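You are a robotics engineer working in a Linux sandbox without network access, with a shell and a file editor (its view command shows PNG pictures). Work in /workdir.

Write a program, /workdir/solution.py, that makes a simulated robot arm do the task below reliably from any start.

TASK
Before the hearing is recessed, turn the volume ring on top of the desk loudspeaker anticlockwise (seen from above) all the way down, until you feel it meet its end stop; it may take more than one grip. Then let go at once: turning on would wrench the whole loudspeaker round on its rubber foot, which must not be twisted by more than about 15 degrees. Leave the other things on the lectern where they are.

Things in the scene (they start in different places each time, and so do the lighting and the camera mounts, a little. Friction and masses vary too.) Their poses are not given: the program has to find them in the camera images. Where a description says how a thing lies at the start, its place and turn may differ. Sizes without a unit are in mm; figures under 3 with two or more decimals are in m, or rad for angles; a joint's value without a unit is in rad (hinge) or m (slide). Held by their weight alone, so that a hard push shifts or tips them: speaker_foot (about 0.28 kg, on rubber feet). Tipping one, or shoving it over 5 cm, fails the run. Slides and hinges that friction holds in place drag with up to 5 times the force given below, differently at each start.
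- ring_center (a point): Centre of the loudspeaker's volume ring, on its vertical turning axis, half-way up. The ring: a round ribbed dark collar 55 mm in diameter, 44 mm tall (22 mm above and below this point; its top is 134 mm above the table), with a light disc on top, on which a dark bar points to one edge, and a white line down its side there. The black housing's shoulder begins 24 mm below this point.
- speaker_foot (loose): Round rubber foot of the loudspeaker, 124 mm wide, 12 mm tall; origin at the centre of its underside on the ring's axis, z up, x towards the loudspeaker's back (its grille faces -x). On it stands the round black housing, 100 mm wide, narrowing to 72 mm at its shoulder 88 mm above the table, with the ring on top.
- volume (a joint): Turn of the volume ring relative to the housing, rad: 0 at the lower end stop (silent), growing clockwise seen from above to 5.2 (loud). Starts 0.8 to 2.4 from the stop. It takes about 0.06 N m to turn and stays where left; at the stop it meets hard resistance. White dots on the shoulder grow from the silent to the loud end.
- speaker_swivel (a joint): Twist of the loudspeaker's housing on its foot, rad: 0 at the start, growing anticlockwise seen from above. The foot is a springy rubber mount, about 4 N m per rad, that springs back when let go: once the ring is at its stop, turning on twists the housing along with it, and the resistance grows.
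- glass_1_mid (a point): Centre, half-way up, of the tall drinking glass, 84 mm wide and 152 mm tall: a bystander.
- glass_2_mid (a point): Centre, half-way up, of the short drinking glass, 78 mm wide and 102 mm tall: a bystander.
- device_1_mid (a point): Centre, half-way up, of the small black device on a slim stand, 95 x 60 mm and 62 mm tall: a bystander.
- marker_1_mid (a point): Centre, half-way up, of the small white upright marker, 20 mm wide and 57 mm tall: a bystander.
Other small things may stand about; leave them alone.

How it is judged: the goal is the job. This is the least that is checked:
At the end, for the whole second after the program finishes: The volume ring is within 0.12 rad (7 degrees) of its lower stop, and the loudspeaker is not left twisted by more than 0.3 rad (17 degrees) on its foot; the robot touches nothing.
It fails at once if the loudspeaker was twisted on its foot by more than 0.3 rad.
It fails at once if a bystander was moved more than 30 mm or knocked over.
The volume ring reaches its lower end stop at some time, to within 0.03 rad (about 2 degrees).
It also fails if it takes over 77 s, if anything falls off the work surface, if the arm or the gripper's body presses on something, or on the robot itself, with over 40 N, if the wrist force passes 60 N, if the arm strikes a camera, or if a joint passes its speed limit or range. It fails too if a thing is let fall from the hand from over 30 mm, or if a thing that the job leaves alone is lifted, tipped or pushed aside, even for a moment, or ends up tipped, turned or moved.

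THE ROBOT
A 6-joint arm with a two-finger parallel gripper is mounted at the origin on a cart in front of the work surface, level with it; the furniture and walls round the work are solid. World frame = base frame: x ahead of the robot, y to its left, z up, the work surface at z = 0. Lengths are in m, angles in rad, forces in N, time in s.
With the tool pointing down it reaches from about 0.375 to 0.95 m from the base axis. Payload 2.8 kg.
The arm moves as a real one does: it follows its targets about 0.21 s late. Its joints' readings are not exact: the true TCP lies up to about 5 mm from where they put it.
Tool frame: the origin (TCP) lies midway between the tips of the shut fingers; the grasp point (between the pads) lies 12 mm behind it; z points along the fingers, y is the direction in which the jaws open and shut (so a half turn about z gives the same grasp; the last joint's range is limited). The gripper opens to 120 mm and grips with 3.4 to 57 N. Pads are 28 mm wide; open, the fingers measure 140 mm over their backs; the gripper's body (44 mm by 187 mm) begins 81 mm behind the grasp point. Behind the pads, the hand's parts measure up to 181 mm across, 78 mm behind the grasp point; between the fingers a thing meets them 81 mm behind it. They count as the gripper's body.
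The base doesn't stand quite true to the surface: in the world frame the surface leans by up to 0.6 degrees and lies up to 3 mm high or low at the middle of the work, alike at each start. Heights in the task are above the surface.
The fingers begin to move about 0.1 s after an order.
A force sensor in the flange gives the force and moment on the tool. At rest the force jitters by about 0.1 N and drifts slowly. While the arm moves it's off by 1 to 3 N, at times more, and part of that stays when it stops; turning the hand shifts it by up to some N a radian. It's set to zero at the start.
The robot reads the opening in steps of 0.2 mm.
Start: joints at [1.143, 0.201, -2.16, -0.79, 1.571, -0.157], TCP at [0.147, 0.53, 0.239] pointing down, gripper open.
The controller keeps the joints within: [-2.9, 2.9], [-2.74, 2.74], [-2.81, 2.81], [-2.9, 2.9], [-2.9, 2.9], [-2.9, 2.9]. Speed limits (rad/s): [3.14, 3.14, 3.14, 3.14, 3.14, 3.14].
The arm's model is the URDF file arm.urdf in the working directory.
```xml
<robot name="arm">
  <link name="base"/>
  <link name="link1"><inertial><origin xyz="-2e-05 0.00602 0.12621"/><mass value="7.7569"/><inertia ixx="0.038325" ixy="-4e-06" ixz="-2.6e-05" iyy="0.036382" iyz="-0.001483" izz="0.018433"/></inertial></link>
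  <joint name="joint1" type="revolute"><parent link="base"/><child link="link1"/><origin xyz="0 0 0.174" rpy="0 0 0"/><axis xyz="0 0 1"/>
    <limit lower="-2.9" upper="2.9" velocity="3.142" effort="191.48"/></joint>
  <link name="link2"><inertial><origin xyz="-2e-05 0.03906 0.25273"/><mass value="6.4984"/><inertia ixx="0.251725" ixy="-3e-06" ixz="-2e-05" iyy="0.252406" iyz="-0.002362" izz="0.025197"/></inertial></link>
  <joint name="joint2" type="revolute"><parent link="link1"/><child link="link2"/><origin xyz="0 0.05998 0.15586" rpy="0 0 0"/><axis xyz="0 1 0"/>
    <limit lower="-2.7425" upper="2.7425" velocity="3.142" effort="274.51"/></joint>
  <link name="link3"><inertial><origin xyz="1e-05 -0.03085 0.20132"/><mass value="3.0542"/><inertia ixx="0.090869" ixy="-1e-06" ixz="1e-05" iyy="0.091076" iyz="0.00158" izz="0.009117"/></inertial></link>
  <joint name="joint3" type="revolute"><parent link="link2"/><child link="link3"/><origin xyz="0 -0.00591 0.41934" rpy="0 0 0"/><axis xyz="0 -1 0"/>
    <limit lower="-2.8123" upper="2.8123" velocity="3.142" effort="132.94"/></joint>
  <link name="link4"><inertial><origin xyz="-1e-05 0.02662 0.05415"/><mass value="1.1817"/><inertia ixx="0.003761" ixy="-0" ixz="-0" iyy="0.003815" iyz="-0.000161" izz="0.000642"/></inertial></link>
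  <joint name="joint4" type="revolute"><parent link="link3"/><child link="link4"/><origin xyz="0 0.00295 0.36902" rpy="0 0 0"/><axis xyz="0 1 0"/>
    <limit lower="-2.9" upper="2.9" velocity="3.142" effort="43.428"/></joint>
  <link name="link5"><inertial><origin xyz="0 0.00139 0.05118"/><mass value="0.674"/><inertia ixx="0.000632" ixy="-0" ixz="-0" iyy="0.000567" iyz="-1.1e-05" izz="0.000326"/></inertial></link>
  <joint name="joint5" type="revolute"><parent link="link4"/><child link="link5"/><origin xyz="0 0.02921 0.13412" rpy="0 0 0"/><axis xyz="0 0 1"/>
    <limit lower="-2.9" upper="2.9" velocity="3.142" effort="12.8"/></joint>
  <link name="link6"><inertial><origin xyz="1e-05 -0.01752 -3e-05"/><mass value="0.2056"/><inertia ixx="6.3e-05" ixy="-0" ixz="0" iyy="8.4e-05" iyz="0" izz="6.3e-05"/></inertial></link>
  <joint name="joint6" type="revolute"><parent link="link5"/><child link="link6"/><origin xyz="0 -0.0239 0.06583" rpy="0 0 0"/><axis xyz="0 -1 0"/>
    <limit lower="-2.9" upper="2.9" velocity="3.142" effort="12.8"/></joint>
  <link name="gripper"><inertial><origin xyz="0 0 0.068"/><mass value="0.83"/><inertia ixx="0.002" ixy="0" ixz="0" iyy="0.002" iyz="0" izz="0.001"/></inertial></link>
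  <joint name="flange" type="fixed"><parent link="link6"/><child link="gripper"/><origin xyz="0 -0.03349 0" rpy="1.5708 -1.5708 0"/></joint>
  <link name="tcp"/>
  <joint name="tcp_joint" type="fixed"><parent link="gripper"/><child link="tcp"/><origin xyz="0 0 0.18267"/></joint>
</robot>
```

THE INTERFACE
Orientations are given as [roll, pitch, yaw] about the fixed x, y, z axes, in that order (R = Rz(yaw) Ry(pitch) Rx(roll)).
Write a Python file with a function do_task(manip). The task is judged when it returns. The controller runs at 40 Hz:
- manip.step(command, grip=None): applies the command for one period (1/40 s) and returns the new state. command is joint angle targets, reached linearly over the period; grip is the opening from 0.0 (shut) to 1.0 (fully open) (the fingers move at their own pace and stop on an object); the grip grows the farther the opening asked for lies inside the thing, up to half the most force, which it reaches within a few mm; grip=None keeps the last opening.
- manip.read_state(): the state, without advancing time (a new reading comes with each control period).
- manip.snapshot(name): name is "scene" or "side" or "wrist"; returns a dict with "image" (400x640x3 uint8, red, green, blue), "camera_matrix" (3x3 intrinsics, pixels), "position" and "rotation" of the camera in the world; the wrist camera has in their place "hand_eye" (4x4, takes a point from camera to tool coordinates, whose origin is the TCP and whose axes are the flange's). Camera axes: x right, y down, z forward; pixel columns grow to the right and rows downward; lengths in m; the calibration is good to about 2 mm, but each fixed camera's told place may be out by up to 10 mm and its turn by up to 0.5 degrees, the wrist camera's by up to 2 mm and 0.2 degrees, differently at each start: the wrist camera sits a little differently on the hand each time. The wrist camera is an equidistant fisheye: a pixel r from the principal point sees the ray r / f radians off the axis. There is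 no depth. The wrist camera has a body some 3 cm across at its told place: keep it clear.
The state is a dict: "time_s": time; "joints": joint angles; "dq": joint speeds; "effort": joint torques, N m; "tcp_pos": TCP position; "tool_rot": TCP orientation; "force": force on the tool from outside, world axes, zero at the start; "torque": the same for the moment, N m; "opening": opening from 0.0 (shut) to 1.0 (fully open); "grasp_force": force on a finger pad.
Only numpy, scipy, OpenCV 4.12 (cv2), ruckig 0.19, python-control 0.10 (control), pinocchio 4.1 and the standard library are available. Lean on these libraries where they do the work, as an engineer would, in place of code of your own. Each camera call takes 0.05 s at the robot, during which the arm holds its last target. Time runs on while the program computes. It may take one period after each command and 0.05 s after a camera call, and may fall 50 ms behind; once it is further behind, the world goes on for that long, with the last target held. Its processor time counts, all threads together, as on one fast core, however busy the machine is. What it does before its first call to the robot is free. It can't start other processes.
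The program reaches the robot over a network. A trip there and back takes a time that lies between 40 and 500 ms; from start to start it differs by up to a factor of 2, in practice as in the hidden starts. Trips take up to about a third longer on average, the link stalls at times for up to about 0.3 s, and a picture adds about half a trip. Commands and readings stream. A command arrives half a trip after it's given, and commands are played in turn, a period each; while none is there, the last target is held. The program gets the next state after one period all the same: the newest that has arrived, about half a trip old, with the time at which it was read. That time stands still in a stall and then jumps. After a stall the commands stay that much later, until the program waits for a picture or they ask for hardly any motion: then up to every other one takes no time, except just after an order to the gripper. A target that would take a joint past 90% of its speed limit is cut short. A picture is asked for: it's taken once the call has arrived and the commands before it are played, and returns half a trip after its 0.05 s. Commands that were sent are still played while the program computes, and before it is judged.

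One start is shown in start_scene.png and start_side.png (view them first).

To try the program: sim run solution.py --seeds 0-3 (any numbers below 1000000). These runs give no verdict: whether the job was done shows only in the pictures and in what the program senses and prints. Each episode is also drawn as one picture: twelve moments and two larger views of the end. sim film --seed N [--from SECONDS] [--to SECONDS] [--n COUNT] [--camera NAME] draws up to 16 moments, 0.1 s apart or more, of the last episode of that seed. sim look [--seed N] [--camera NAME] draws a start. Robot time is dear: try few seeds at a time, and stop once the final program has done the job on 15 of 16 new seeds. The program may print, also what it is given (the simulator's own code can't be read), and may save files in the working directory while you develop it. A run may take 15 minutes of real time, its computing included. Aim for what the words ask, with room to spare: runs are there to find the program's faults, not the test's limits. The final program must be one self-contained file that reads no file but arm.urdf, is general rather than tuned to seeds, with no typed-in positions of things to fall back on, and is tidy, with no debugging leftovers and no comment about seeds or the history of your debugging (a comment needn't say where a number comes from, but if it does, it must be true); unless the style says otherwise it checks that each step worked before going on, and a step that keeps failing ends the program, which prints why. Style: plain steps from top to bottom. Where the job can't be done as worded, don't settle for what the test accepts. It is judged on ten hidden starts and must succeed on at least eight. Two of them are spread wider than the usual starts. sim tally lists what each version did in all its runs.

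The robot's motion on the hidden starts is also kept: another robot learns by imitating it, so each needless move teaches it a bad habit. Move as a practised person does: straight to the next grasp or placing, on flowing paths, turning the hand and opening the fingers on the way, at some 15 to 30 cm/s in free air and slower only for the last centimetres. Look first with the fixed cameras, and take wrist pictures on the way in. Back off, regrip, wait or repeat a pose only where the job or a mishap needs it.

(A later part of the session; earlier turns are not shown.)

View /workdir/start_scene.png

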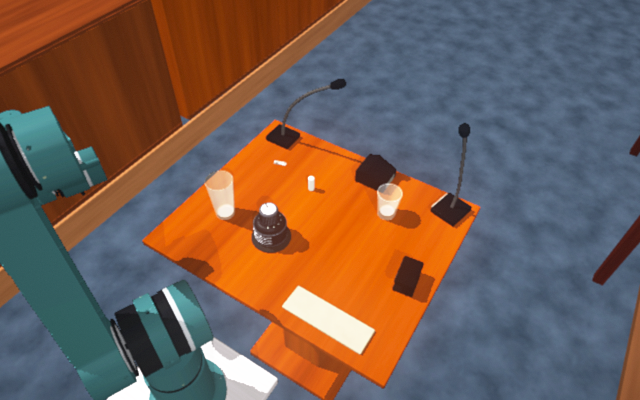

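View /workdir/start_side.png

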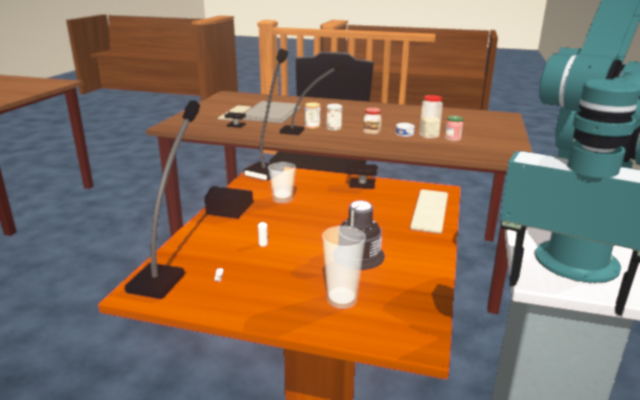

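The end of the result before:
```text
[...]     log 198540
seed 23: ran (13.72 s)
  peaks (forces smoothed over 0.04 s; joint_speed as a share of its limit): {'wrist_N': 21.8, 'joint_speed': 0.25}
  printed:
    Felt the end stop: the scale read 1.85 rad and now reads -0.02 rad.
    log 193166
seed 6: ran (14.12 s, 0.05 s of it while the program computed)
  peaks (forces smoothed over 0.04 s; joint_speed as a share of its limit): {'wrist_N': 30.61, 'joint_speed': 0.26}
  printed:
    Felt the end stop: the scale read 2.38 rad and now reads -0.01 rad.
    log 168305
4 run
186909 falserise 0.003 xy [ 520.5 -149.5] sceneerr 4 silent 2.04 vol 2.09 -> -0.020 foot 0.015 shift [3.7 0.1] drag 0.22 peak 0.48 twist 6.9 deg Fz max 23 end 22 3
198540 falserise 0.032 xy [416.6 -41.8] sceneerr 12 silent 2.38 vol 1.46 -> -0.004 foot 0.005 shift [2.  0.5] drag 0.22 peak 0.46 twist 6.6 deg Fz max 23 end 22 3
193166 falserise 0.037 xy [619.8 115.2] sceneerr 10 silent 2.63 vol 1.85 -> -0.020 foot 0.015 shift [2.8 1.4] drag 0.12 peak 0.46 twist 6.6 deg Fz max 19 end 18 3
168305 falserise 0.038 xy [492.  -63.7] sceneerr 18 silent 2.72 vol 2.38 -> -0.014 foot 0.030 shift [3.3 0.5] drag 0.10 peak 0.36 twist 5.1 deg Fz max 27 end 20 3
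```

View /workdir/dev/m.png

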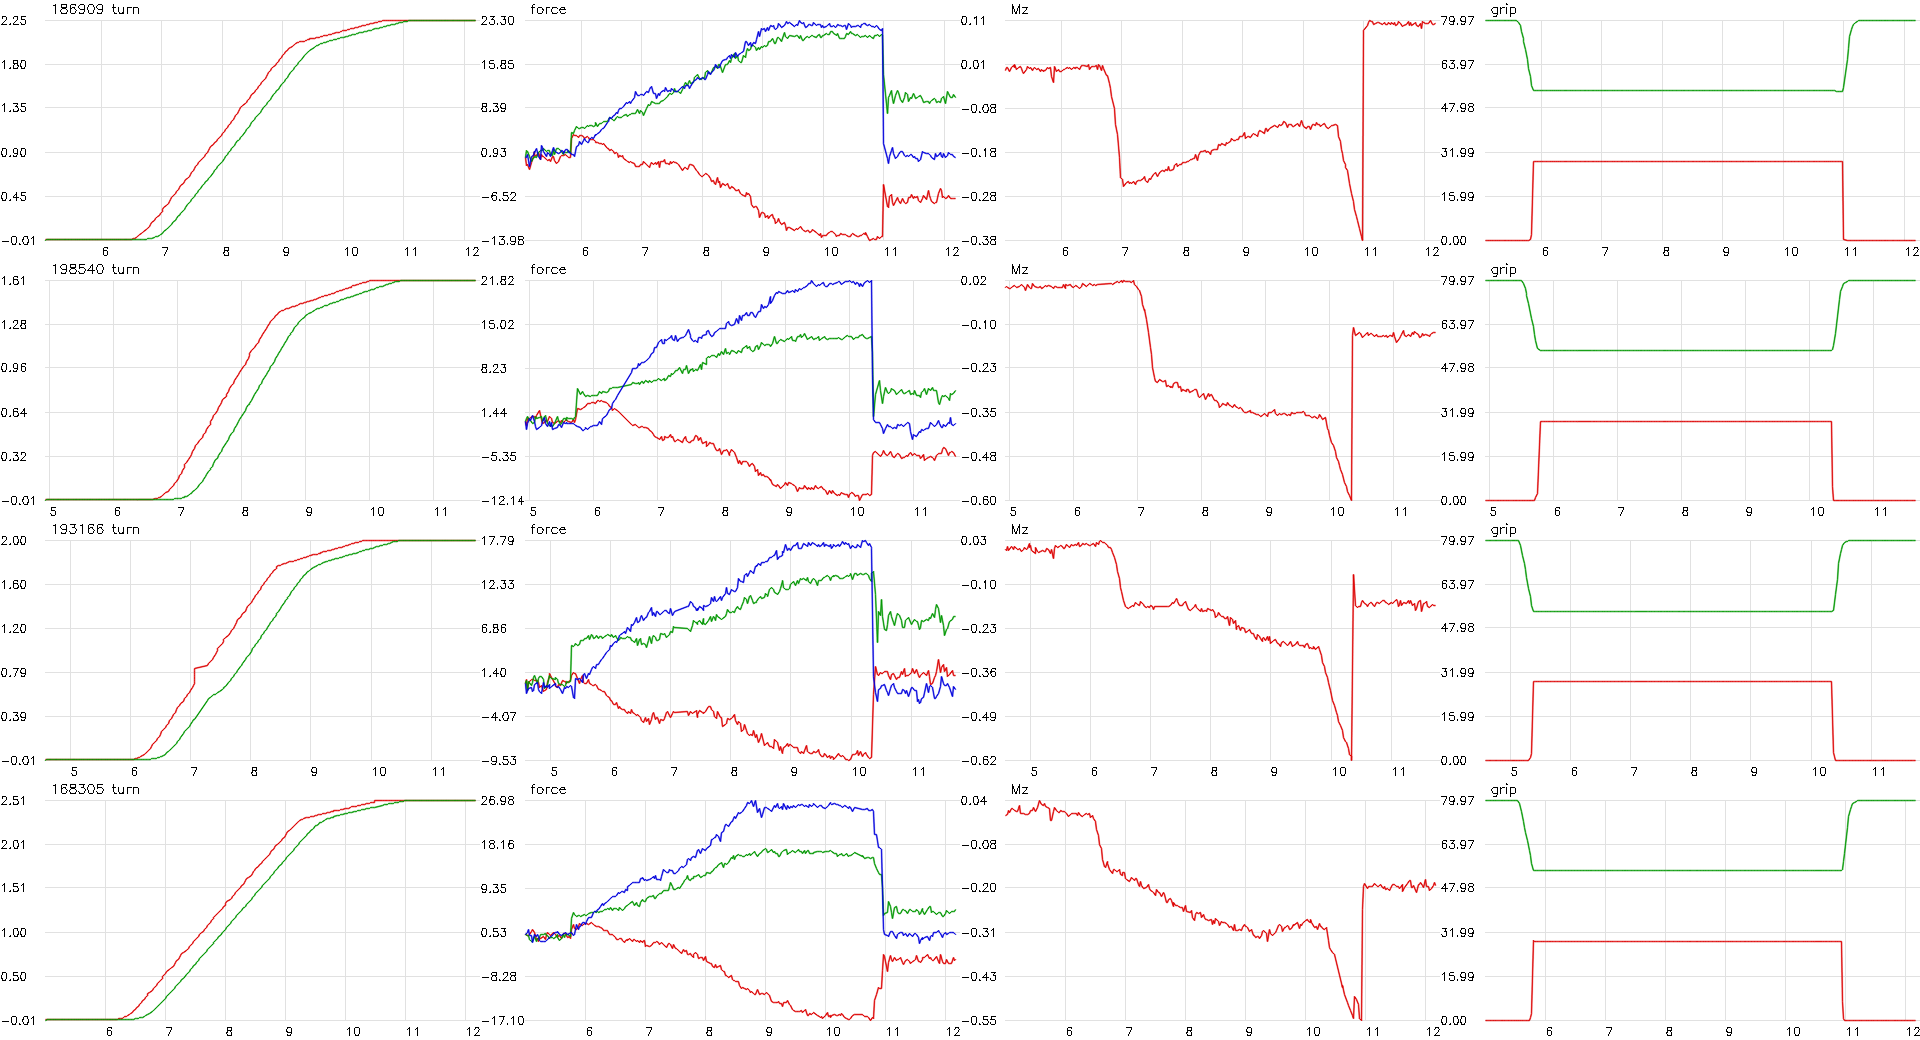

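```bash
cd /workdir; cp solution.py dev/fault.py; cat >> dev/fault.py <<'E'
_fs, _ts, _n = find_speaker, turn_to_stop, []
def find_speaker(shot): return _fs(shot) + [0.03, 0.0]
def turn_to_stop(arm, volume, unloaded):
    _n.append(1); return _ts(arm, volume - (0.4 if len(_n) == 1 else 0), unloaded)
E
sim run dev/fault.py --seeds 0; sim film --seed 6 --n 16 --camera side; cat solution.py
```

```text
seed 0: ran (24.04 s)
  peaks (forces smoothed over 0.04 s; joint_speed as a share of its limit): {'wrist_N': 14.84, 'joint_speed': 0.46}
  printed:
    Not done with this grip: the end stop was not felt.
    Felt the end stop: the scale read 0.20 rad and now reads 0.00 rad.
seed 0 drawn, picture: /workdir/pics/film_20_0.png
1 run
picture: /workdir/pics/part_0_6.png
"""Turn the desk loudspeaker's volume ring anticlockwise to its end stop and let go."""
import cv2
import numpy as np
import pinocchio as pin
from ruckig import InputParameter, Ruckig, Trajectory
from scipy.interpolate import BPoly
from scipy.ndimage import gaussian_filter1d, map_coordinates
from scipy.optimize import least_squares

# The loudspeaker (m, rad). Angles grow anticlockwise seen from above.
RING_TOP = 0.134
RING_WIDTH = 0.055
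DISC_RADIUS = 0.0213
SHOULDER = 0.088
DOT_RADIUS = 0.0336
DOT_ANGLES = -np.linspace(0.0, 5.2, 11)     # from the silent dot to the loud one
GAP_ANGLE = np.pi - 5.2 / 2                 # middle of the blank between the two ends

# The hand and its moves (m, rad, s).
PERIOD = 1 / 40
FULL_OPENING = 0.120
OPEN, SHUT = 0.080 / FULL_OPENING, 0.045 / FULL_OPENING
CAMERA_OFFSET = np.array([0.073, 0.014, 0.0])   # of the wrist camera from the tool's axis
LOOK_HEIGHT, GRIP_HEIGHT, CLEAR_HEIGHT = 0.235, 0.104, 0.19
LOOK_SHORT = 0.012      # the camera stops this far short of the ring, to see its near side well
BASE_BERTH = 0.5        # the way to the loudspeaker bends round the robot's base at about this radius
WRIST_START = 0.3       # last joint at the grip, roughly: leaves room for the whole turn
TRAVEL_SPEED, NEAR_SPEED = 0.28, 0.18

# Turning the ring (rad, s, N, N m).
FAST_TURN, SLOW_TURN, TURN_ACCELERATION = 0.8, 0.16, 2.0
SLOW_ZONE = 0.07        # slow from this far before where the scale puts the stop
OVERRUN = 0.26          # never turn farther than this beyond it
PRESS = (10.0, 26.0)    # band of downward force that keeps the loose foot from spinning on the table
PRESS_GAIN = 0.2e-3     # m/s of height change per N outside that band
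PRESS_LIMIT = 38.0
MOST_DRAG = 0.35        # of the freely turning ring, with a margin
STOP_RISE = 0.08        # resistance above the ring's drag that means the stop
SILENT_WITHIN = 0.08    # scale reading that counts as turned down
MOST_GRIPS = 3

CELL = 0.0005           # size of a pixel in the rectified wrist pictures

MODEL = pin.buildModelFromUrdf("arm.urdf")
DATA = MODEL.createData()
TCP = MODEL.getFrameId("tcp")


class StepFailed(Exception):
    """A step did not work; the message says why."""


class NotSeen(StepFailed):
    """A picture does not show what was looked for."""


def with_second_look(look):
    try:
        return look()
    except NotSeen:
        return look()


def wrap(angle):
    return (angle + np.pi) % (2 * np.pi) - np.pi


def heading(angle):
    return np.stack([np.cos(angle), np.sin(angle)], axis=-1)


def full_turn(count):
    return np.linspace(0.0, 2 * np.pi, count, endpoint=False)


def pointing_down(yaw):
    return pin.rpy.rpyToMatrix(np.pi, 0.0, yaw)


def tool_pose(joints):
    pin.framesForwardKinematics(MODEL, DATA, joints)
    return DATA.oMf[TCP].copy()


def solve_joints(position, yaw, joints):
    """The joints near the given ones that put the TCP at a position, pointing down."""
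    goal = pin.SE3(pointing_down(yaw), np.asarray(position, float))
    for _ in range(60):
        error = pin.log6(tool_pose(joints).actInv(goal)).vector
        if np.linalg.norm(error) < 1e-6 and np.all(np.abs(joints) < MODEL.upperPositionLimit - 0.02):
            return joints
        change = np.linalg.solve(pin.computeFrameJacobian(MODEL, DATA, joints, TCP), error)
        joints = joints + change * 0.3 / max(0.3, np.abs(change).max())
    raise StepFailed(f"the arm cannot reach {np.round(position, 3)} at yaw {yaw:.2f}")


class Arm:
    """Streams poses of the downward-pointing hand and keeps the last target and reading."""

    def __init__(self, manip):
        self.manip = manip
        self.state = manip.read_state()
        self.joints = np.array(self.state["joints"])
        self.position = np.array(self.state["tcp_pos"])
        self.yaw = self.state["tool_rot"][2]

    def step(self, position, yaw, grip=None):
        self.joints = solve_joints(position, yaw, self.joints)
        self.position, self.yaw = np.array(position), yaw
        self.state = self.manip.step(self.joints, grip)

    def hold_until(self, condition, failure, grip=None):
        """Hold the pose until a reading meets the condition."""
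        for _ in range(round(3.0 / PERIOD)):
            self.step(self.position, self.yaw, grip)
            if condition(self.state):
                return
        raise StepFailed(failure)

    def settle(self):
        self.hold_until(lambda s: np.abs(s["joints"] - self.joints).max() < 0.005 and np.abs(s["dq"]).max() < 0.02,
                        "the arm does not come to rest at its target")

    def move(self, points, yaw, speed, grip=None):
        """Follow the Bezier curve from here over the control points, turning the hand on the way."""
        curve = BPoly(np.vstack([self.position, *points])[:, None], [0, 1])
        knots = np.linspace(0, 1, 200)
        lengths = np.append(0, np.linalg.norm(np.diff(curve(knots), axis=0), axis=1).cumsum())
        length, from_yaw = lengths[-1], self.yaw

        limits, timing = InputParameter(1), Trajectory(1)
        span = max(length, 0.2 * abs(yaw - from_yaw))      # a radian of turn counts as 0.2 m
        limits.target_position, limits.max_velocity = [span], [speed]
        limits.max_acceleration, limits.max_jerk = [0.7], [4.0]
        Ruckig(1).calculate(limits, timing)
        for time in np.arange(PERIOD, timing.duration + PERIOD, PERIOD):
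            share = timing.at_time(min(time, timing.duration))[0][0] / span
            self.step(curve(np.interp(share * length, lengths, knots)), from_yaw + share * (yaw - from_yaw), grip)


def find_speaker(shot):
    """Where a light disc on a dark round body fits the scene picture best."""
    projection = shot["camera_matrix"] @ pin.rpy.rpyToMatrix(*shot["rotation"]).T
    red, green, blue = cv2.split(cv2.GaussianBlur(shot["image"], (0, 0), 1.0))
    whiteness, brightness = cv2.min(cv2.min(red, green), blue), cv2.max(cv2.max(red, green), blue)

    def circle(radius, height, count):
        return np.column_stack([radius * heading(full_turn(count)), np.full(count, height)])

    disc = np.vstack([circle(0.008, RING_TOP, 4), circle(0.017, RING_TOP, 8)])
    body = np.vstack([circle(0.025, 0.06, 6), circle(0.042, 0.04, 10), circle(0.052, 0.01, 12)])

    def mean_over(channel, places, points):
        rays = np.float32((places - shot["position"]) @ projection.T)[:, None] + np.float32(points @ projection.T)
        values = cv2.remap(channel, rays[..., 0] / rays[..., 2], rays[..., 1] / rays[..., 2],
                           cv2.INTER_LINEAR, borderValue=128)
        return values.mean(axis=1) / 255

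    def best(xs, ys):
        places = np.stack(np.meshgrid(xs, ys, [0.0]), axis=-1).reshape(-1, 3)
        scores = mean_over(whiteness, places, disc) - mean_over(brightness, places, body)
        return places[scores.argmax(), :2], scores.max()

    (x, y), _ = best(np.arange(0.25, 0.95, 0.008), np.arange(-0.6, 0.6, 0.008))
    nearby = np.linspace(-0.01, 0.01, 21)
    place, score = best(x + nearby, y + nearby)
    if score < 0.3:
        raise NotSeen("the scene camera does not see the loudspeaker")
    return place


class WristView:
    """A wrist picture, read in world coordinates."""

    def __init__(self, arm):
        arm.settle()
        shot = arm.manip.snapshot("wrist")
        self.whiteness = np.float32(shot["image"].min(axis=2))
        self.intrinsics = shot["camera_matrix"]
        self.pose = tool_pose(arm.manip.read_state()["joints"]).homogeneous @ shot["hand_eye"]

    def sample(self, places, height):
        """The whiteness seen at a 2-D array of (x, y) places on a level plane."""
        points = np.dstack([places, np.full(places.shape[:2], height)])
        rays = (points - self.pose[:3, 3]) @ self.pose[:3, :3]
        off_axis = np.arctan2(np.hypot(rays[..., 0], rays[..., 1]), rays[..., 2])
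        fisheye = off_axis[..., None] * heading(np.arctan2(rays[..., 1], rays[..., 0]))
        pixels = fisheye * self.intrinsics.diagonal()[:2] + self.intrinsics[:2, 2]
        return cv2.remap(self.whiteness, np.float32(pixels), None, cv2.INTER_LINEAR)

    def plan(self, centre, height, half_width):
        """A square of a level plane as seen from above: its places and their whiteness."""
        side = np.arange(-half_width, half_width + CELL / 2, CELL)
        places = centre + np.dstack(np.meshgrid(side, side))
        return places, self.sample(places, height)

    def find_disc(self, guess):
        """The centre of the ring's light disc, sought near the guess."""
        places, plan = self.plan(guess, RING_TOP, 0.065)
        plan = cv2.GaussianBlur(plan, (0, 0), 1.0)
        spokes = heading(full_turn(48))
        border = round(RING_WIDTH / 2 / CELL)

        def shifted(offset):
            dx, dy = np.rint(offset / CELL).astype(int)
            return plan[border + dy:dy - border, border + dx:dx - border]

        # Each spoke votes for a light-to-dark edge; clipping makes shadowed parts count in full.
        steps = [shifted(s * (DISC_RADIUS - 0.0015)) - shifted(s * (DISC_RADIUS + 0.0015)) for s in spokes]
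        votes = np.clip(np.array(steps) / 30, -1, 1).mean(axis=0)
        if votes.max() < 0.65:
            raise NotSeen("the wrist camera does not see the ring's disc")
        centre = places[border:-border, border:-border].reshape(-1, 2)[votes.argmax()]

        radii = DISC_RADIUS + np.linspace(-0.003, 0.003, 61)
        profiles = self.sample(centre + spokes[:, None] * radii[:, None], RING_TOP)
        edge = centre + spokes * radii[gaussian_filter1d(profiles, 4, order=1).argmin(axis=1), None]
        fit = least_squares(lambda p: np.linalg.norm(edge - p[:2], axis=1) - p[2],
                            [*centre, DISC_RADIUS], loss="cauchy", f_scale=0.0003)
        return fit.x[:2]

    def find_pointer(self, centre):
        """The direction of the dark bar on the disc."""
        angles, radii = full_turn(720), np.linspace(0.010, 0.019, 10)
        level = self.sample(centre + heading(angles)[:, None] * radii[:, None], RING_TOP).mean(axis=1)
        beside = np.minimum(np.roll(level, 28), np.roll(level, -28)) + 1
        darkness = gaussian_filter1d(np.clip(1 - level / beside, 0, 1), 8, mode="wrap")
        if darkness.max() < 0.15:
            raise NotSeen("the wrist camera does not see the ring's pointer")
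        return angles[darkness.argmax()]

    def find_silent_dot(self, centre, candidates):
        """The candidate direction of the scale's silent end that fits the growing dots best."""
        places, plan = self.plan(centre, SHOULDER, 0.045)
        spots = cv2.morphologyEx(plan, cv2.MORPH_TOPHAT, cv2.getStructuringElement(cv2.MORPH_ELLIPSE, (15, 15)))
        spots = cv2.GaussianBlur(spots, (0, 0), 2.5) - cv2.GaussianBlur(spots, (0, 0), 5.0)
        weights = np.append(np.linspace(0.3, 1.0, len(DOT_ANGLES)), -2.0)
        dots = DOT_RADIUS * heading(candidates[:, None] + np.append(DOT_ANGLES, GAP_ANGLE))
        slack = np.linspace(-0.0015, 0.0015, 7)
        centres = centre + np.dstack(np.meshgrid(slack, slack)).reshape(-1, 1, 1, 2)
        cells = (centres + dots - places[0, 0]) / CELL
        scores = map_coordinates(spots, [cells[..., 1], cells[..., 0]], order=1) @ weights
        return candidates[scores.max(axis=0).argmax()]

    def read_ring(self, guess, candidates):
        """The ring's centre, the direction of the silent dot, and the turn left to get there."""
        centre = self.find_disc(guess)
        silent = self.find_silent_dot(centre, candidates)
        volume = (silent - self.find_pointer(centre) + GAP_ANGLE) % (2 * np.pi) - GAP_ANGLE
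        return centre, silent, volume

    def sees_scale_ends(self, centre, silent):
        """Whether the ring leaves the blank between the scale's ends in view."""
        return (centre - self.pose[:2, 3]) @ heading(silent + GAP_ANGLE) < 0.016


def look_from_above(arm, guess):
    """Bring the wrist camera over the ring, where it sees the scale all round, and read the ring."""
    bearing = np.arctan2(guess[1], guess[0])
    yaw = bearing - WRIST_START

    def look():
        view = WristView(arm)
        return view, *view.read_ring(guess, full_turn(720))

    for _ in range(3):
        goal = np.append(guess - LOOK_SHORT * heading(bearing), LOOK_HEIGHT) - pointing_down(yaw) @ CAMERA_OFFSET
        middle = (arm.position + goal)[:2] / 2
        berth = min(BASE_BERTH, np.linalg.norm(arm.position[:2]))
        middle *= max(1.0, berth / np.linalg.norm(middle))
        arm.move([[*middle, LOOK_HEIGHT], goal], yaw, TRAVEL_SPEED, OPEN)
        view, centre, silent, volume = with_second_look(look)
        if view.sees_scale_ends(centre, silent):
            return centre, silent, volume
        guess = centre
    raise StepFailed("the ring keeps hiding the ends of its scale")


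def holds_ring(state):
    return state["grasp_force"] > 5 and abs(state["opening"] * FULL_OPENING - RING_WIDTH) < 0.005


def grip_ring(arm):
    """Shut the fingers gently; True if they stop on the ring."""
    for opening in np.linspace(OPEN, SHUT, 12):
        arm.step(arm.position, arm.yaw, opening)
    arm.hold_until(lambda s: s["grasp_force"] > 15 or s["opening"] < SHUT + 0.02, "the fingers do not shut")
    return holds_ring(arm.state)


def step_pressing(arm, yaw, unloaded):
    """One period at this yaw, easing the height towards the wanted press; returns the press felt."""
    press = arm.state["force"][2] - unloaded["force"][2]
    height = max(arm.position[2] + PRESS_GAIN * (press - np.clip(press, *PRESS)) * PERIOD, GRIP_HEIGHT - 0.007)
    arm.step([*arm.position[:2], height], yaw)
    return press


def bear_down(arm, unloaded):
    """Press the held loudspeaker onto the table; True once the press is building up."""
    for _ in range(round(3.0 / PERIOD)):
        if step_pressing(arm, arm.yaw, unloaded) > PRESS[0] / 2:
            return True
    return False


def turn_to_stop(arm, volume, unloaded):
    """Turn anticlockwise until the resistance rises; False if the turn ends without that."""
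    from_yaw = arm.yaw
    farthest = min(max(volume, 0.0) + OVERRUN, arm.joints[5] - MODEL.lowerPositionLimit[5] - 0.06)
    turn = speed = 0.0
    history = []
    for _ in range(round((farthest / FAST_TURN + 4.0) / PERIOD)):
        to_slow = max(min(volume, farthest) - SLOW_ZONE - turn, 0.0)
        speed = min(speed + TURN_ACCELERATION * PERIOD, FAST_TURN,
                    np.sqrt(SLOW_TURN ** 2 + 2 * TURN_ACCELERATION * to_slow))
        turn = min(turn + speed * PERIOD, farthest)
        press = step_pressing(arm, from_yaw + turn, unloaded)

        turned = turn + wrap(arm.state["tool_rot"][2] - arm.yaw)
        resistance = unloaded["torque"][2] - arm.state["torque"][2]
        history.append((turned, resistance))
        # The drag is that of the stretch just passed, leaving out the foot's winding up at first.
        passed = [r for angle, r in history if max(turned - 0.3, 0.2) < angle < turned - 0.06]
        drag = np.median(passed) if len(passed) >= 3 else MOST_DRAG
        if resistance > drag + STOP_RISE:
            return True
        if turned > farthest - 0.01 or not holds_ring(arm.state) or press > PRESS_LIMIT:
            break
    return False


def turn_volume_down(manip):
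    arm = Arm(manip)
    centre = with_second_look(lambda: find_speaker(manip.snapshot("scene")))

    for _ in range(MOST_GRIPS):
        # On the way in, see exactly where the ring is and how far it has to go.
        centre, silent, volume = look_from_above(arm, centre)
        unloaded = manip.read_state()

        # Curve in over the ring and come down round it.
        arm.move([[*centre, LOOK_HEIGHT - 0.02], [*centre, CLEAR_HEIGHT], [*centre, GRIP_HEIGHT]], arm.yaw, NEAR_SPEED)

        # Grip the ring, press the loudspeaker onto the table and turn the ring to its stop.
        trouble = None
        if not grip_ring(arm):
            trouble = "the fingers missed the ring"
        elif not bear_down(arm, unloaded):
            trouble = "the fingers slid on the ring"
        elif not turn_to_stop(arm, volume, unloaded):
            trouble = "the end stop was not felt"

        # Let go at once and lift clear.
        arm.hold_until(lambda s: s["opening"] * FULL_OPENING > RING_WIDTH + 0.01, "the fingers do not open", OPEN)
        arm.move([[*centre, CLEAR_HEIGHT]], arm.yaw, NEAR_SPEED)

        # Check that the pointer stands at the silent dot.
        if trouble is None:
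            near_silent = silent + np.linspace(-0.2, 0.3, 101)
            centre, _, left = with_second_look(lambda: WristView(arm).read_ring(centre, near_silent))
            if abs(left) < SILENT_WITHIN:
                print(f"Felt the end stop: the scale read {volume:.2f} rad and now reads {left:.2f} rad.")
                return
            trouble = f"the scale still reads {left:.2f} rad"
        print(f"Not done with this grip: {trouble}.")
    raise StepFailed(f"after {MOST_GRIPS} grips, {trouble}")


def do_task(manip):
    try:
        turn_volume_down(manip)
    except StepFailed as failure:
        print(f"Giving up: {failure}.")
```

View /workdir/pics/part_0_6.png

```bash
cd /workdir; cat > dev/t5.py <<'E'
import sys; sys.path.insert(0,'/workdir')
import solution as S, numpy as np
q0=np.array([1.143,0.201,-2.16,-0.79,1.571,-0.157])
class M:
    def __init__(s): s.q=[q0]
    def read_state(s): return dict(joints=q0,tcp_pos=S.tool_pose(q0).translation,tool_rot=[0,0,1.3])
    def step(s,q,g=None): s.q.append(q)
class V:
    def __init__(s,a): pass
    def read_ring(s,g,c): return g,0,0
    def sees_scale_ends(s,*a): return True
S.WristView=V
for x in (.37,.4,.6,.8):
  for y in (-.3,-.15,0,.3):
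    m=M(); a=S.Arm(m)
    try:
        S.look_from_above(a,np.array([x,y])); a.move([[x,y,.215],[x,y,.19],[x,y,.104]],a.yaw,.18); q=np.array(m.q)
        print(x,y,'q6 %.2f minq3 %.2f vmax %.2f first %.4f minr %.3f'%(q[-1,5],q[:,2].min(),abs(np.diff(q,axis=0)).max()*40,abs(q[1]-q[0]).max(),min(np.hypot(*S.tool_pose(k).translation[:2]) for k in q)))
    except Exception as e: print(x,y,e)
E
python3 dev/t5.py
```

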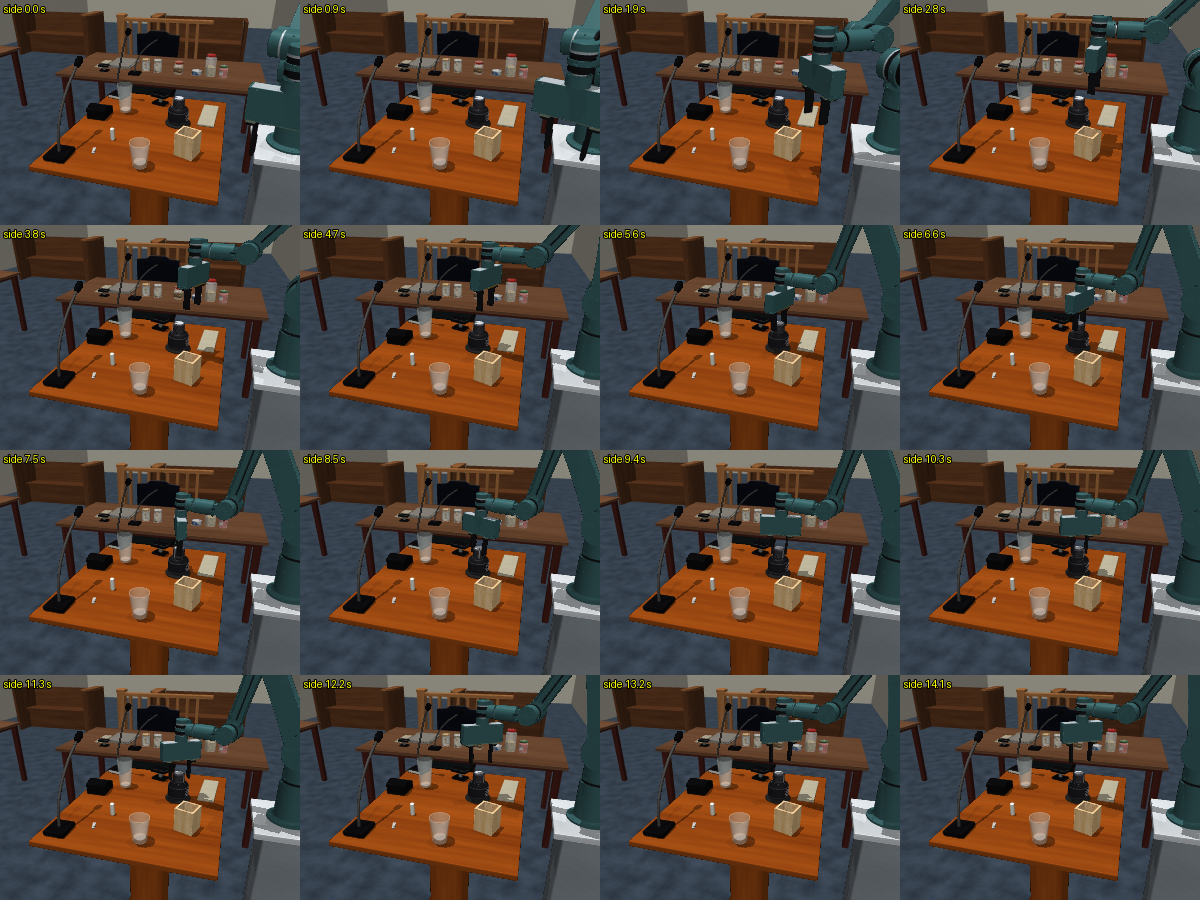

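```text
0.37 -0.3 q6 0.12 minq3 -2.63 vmax 0.80 first 0.0004 minr 0.354
0.37 -0.15 q6 0.08 minq3 -2.70 vmax 1.00 first 0.0004 minr 0.318
0.37 0 q6 0.06 minq3 -2.75 vmax 1.19 first 0.0004 minr 0.294
0.37 0.3 q6 0.12 minq3 -2.54 vmax 0.71 first 0.0004 minr 0.400
0.4 -0.3 q6 0.13 minq3 -2.60 vmax 0.76 first 0.0004 minr 0.371
0.4 -0.15 q6 0.10 minq3 -2.65 vmax 0.87 first 0.0004 minr 0.343
0.4 0 q6 0.08 minq3 -2.69 vmax 1.00 first 0.0004 minr 0.324
0.4 0.3 q6 0.13 minq3 -2.48 vmax 0.65 first 0.0004 minr 0.424
0.6 -0.3 q6 0.17 minq3 -2.45 vmax 0.65 first 0.0004 minr 0.437
0.6 -0.15 q6 0.16 minq3 -2.42 vmax 0.62 first 0.0004 minr 0.451
0.6 0 q6 0.16 minq3 -2.38 vmax 0.60 first 0.0004 minr 0.468
0.6 0.3 q6 0.17 minq3 -2.23 vmax 0.54 first 0.0004 minr 0.526
0.8 -0.3 q6 0.20 minq3 -2.41 vmax 0.71 first 0.0004 minr 0.454
0.8 -0.15 q6 0.19 minq3 -2.36 vmax 0.63 first 0.0004 minr 0.473
0.8 0 q6 0.19 minq3 -2.30 vmax 0.59 first 0.0004 minr 0.498
0.8 0.3 q6 0.20 minq3 -2.17 vmax 0.63 first 0.0004 minr 0.547
```

```bash
cd /workdir; python3 - <<'E'
s=open('solution.py').read()
s=s.replace("        unloaded = manip.read_state()\n","        unloaded, grip_yaw = manip.read_state(), arm.yaw\n")
s=s.replace("GRIP_HEIGHT]], arm.yaw,","GRIP_HEIGHT]], grip_yaw,")
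s=s.replace('''print(f"Felt the end stop: the scale read {volume:.2f} rad and now reads {left:.2f} rad.")''','''print(f"Felt the end stop and let go after a turn of {arm.yaw - grip_yaw:.2f} rad; "
                      f"the scale went from {volume:.2f} to {left:.2f} rad.")''')
s=s.replace('''def with_second_look(look):
''','''def with_second_look(look):
    """The result of look(), which gets a second try if its picture shows nothing."""
''').replace("# the way to the loudspeaker bends round the robot's base at about this radius","# the way to the loudspeaker is bent out from the robot's base towards this radius")
open('solution.py','w').write(s)
E
sim run solution.py --seeds 1000-1007
```

```text
seed 1000: ran (13.17 s, 0.05 s of it while the program computed)
  peaks (forces smoothed over 0.04 s; joint_speed as a share of its limit): {'wrist_N': 31.43, 'joint_speed': 0.25}
  printed:
    Felt the end stop and let go after a turn of 1.79 rad; the scale went from 1.65 to -0.01 rad.
seed 1001: ran (12.58 s)
  peaks (forces smoothed over 0.04 s; joint_speed as a share of its limit): {'wrist_N': 17.75, 'joint_speed': 0.25}
  printed:
    Felt the end stop and let go after a turn of 1.05 rad; the scale went from 0.92 to -0.01 rad.
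seed 1002: ran (12.46 s, 0.05 s of it while the program computed)
  peaks (forces smoothed over 0.04 s; joint_speed as a share of its limit): {'wrist_N': 19.28, 'joint_speed': 0.25}
  printed:
    Felt the end stop and let go after a turn of 1.45 rad; the scale went from 1.34 to -0.02 rad.
seed 1003: ran (13.27 s, 0.05 s of it while the program computed)
  peaks (forces smoothed over 0.04 s; joint_speed as a share of its limit): {'wrist_N': 24.15, 'joint_speed': 0.25}
  printed:
    Felt the end stop and let go after a turn of 2.11 rad; the scale went from 2.00 to -0.00 rad.
seed 1004: ran (13.89 s)
  peaks (forces smoothed over 0.04 s; joint_speed as a share of its limit): {'wrist_N': 18.27, 'joint_speed': 0.25}
  printed:
    Felt the end stop and let go after a turn of 1.92 rad; the scale went from 1.80 to -0.00 rad.
seed 1005: ran (13.05 s, 0.05 s of it while the program computed)
  peaks (forces smoothed over 0.04 s; joint_speed as a share of its limit): {'wrist_N': 38.3, 'joint_speed': 0.26}
  printed:
    Felt the end stop and let go after a turn of 2.24 rad; the scale went from 2.13 to -0.01 rad.
seed 1006: ran (13.97 s, 0.05 s of it while the program computed)
  peaks (forces smoothed over 0.04 s; joint_speed as a share of its limit): {'wrist_N': 28.47, 'joint_speed': 0.26}
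  printed:
    Felt the end stop and let go after a turn of 2.23 rad; the scale went from 2.08 to -0.02 rad.
seed 1007: ran (13.03 s, 0.05 s of it while the program computed)
  peaks (forces smoothed over 0.04 s; joint_speed as a share of its limit): {'wrist_N': 41.09, 'joint_speed': 0.25}
  printed:
    Felt the end stop and let go after a turn of 1.90 rad; the scale went from 1.75 to -0.01 rad.
seed 1000 drawn, picture: /workdir/pics/film_28_1000.png
seed 1001 drawn, picture: /workdir/pics/film_28_1001.png
seed 1002 drawn, picture: /workdir/pics/film_28_1002.png
seed 1003 drawn, picture: /workdir/pics/film_28_1003.png
seed 1004 drawn, picture: /workdir/pics/film_28_1004.png
seed 1005 drawn, picture: /workdir/pics/film_28_1005.png
seed 1006 drawn, picture: /workdir/pics/film_28_1006.png
seed 1007 drawn, picture: /workdir/pics/film_28_1007.png
8 run
```

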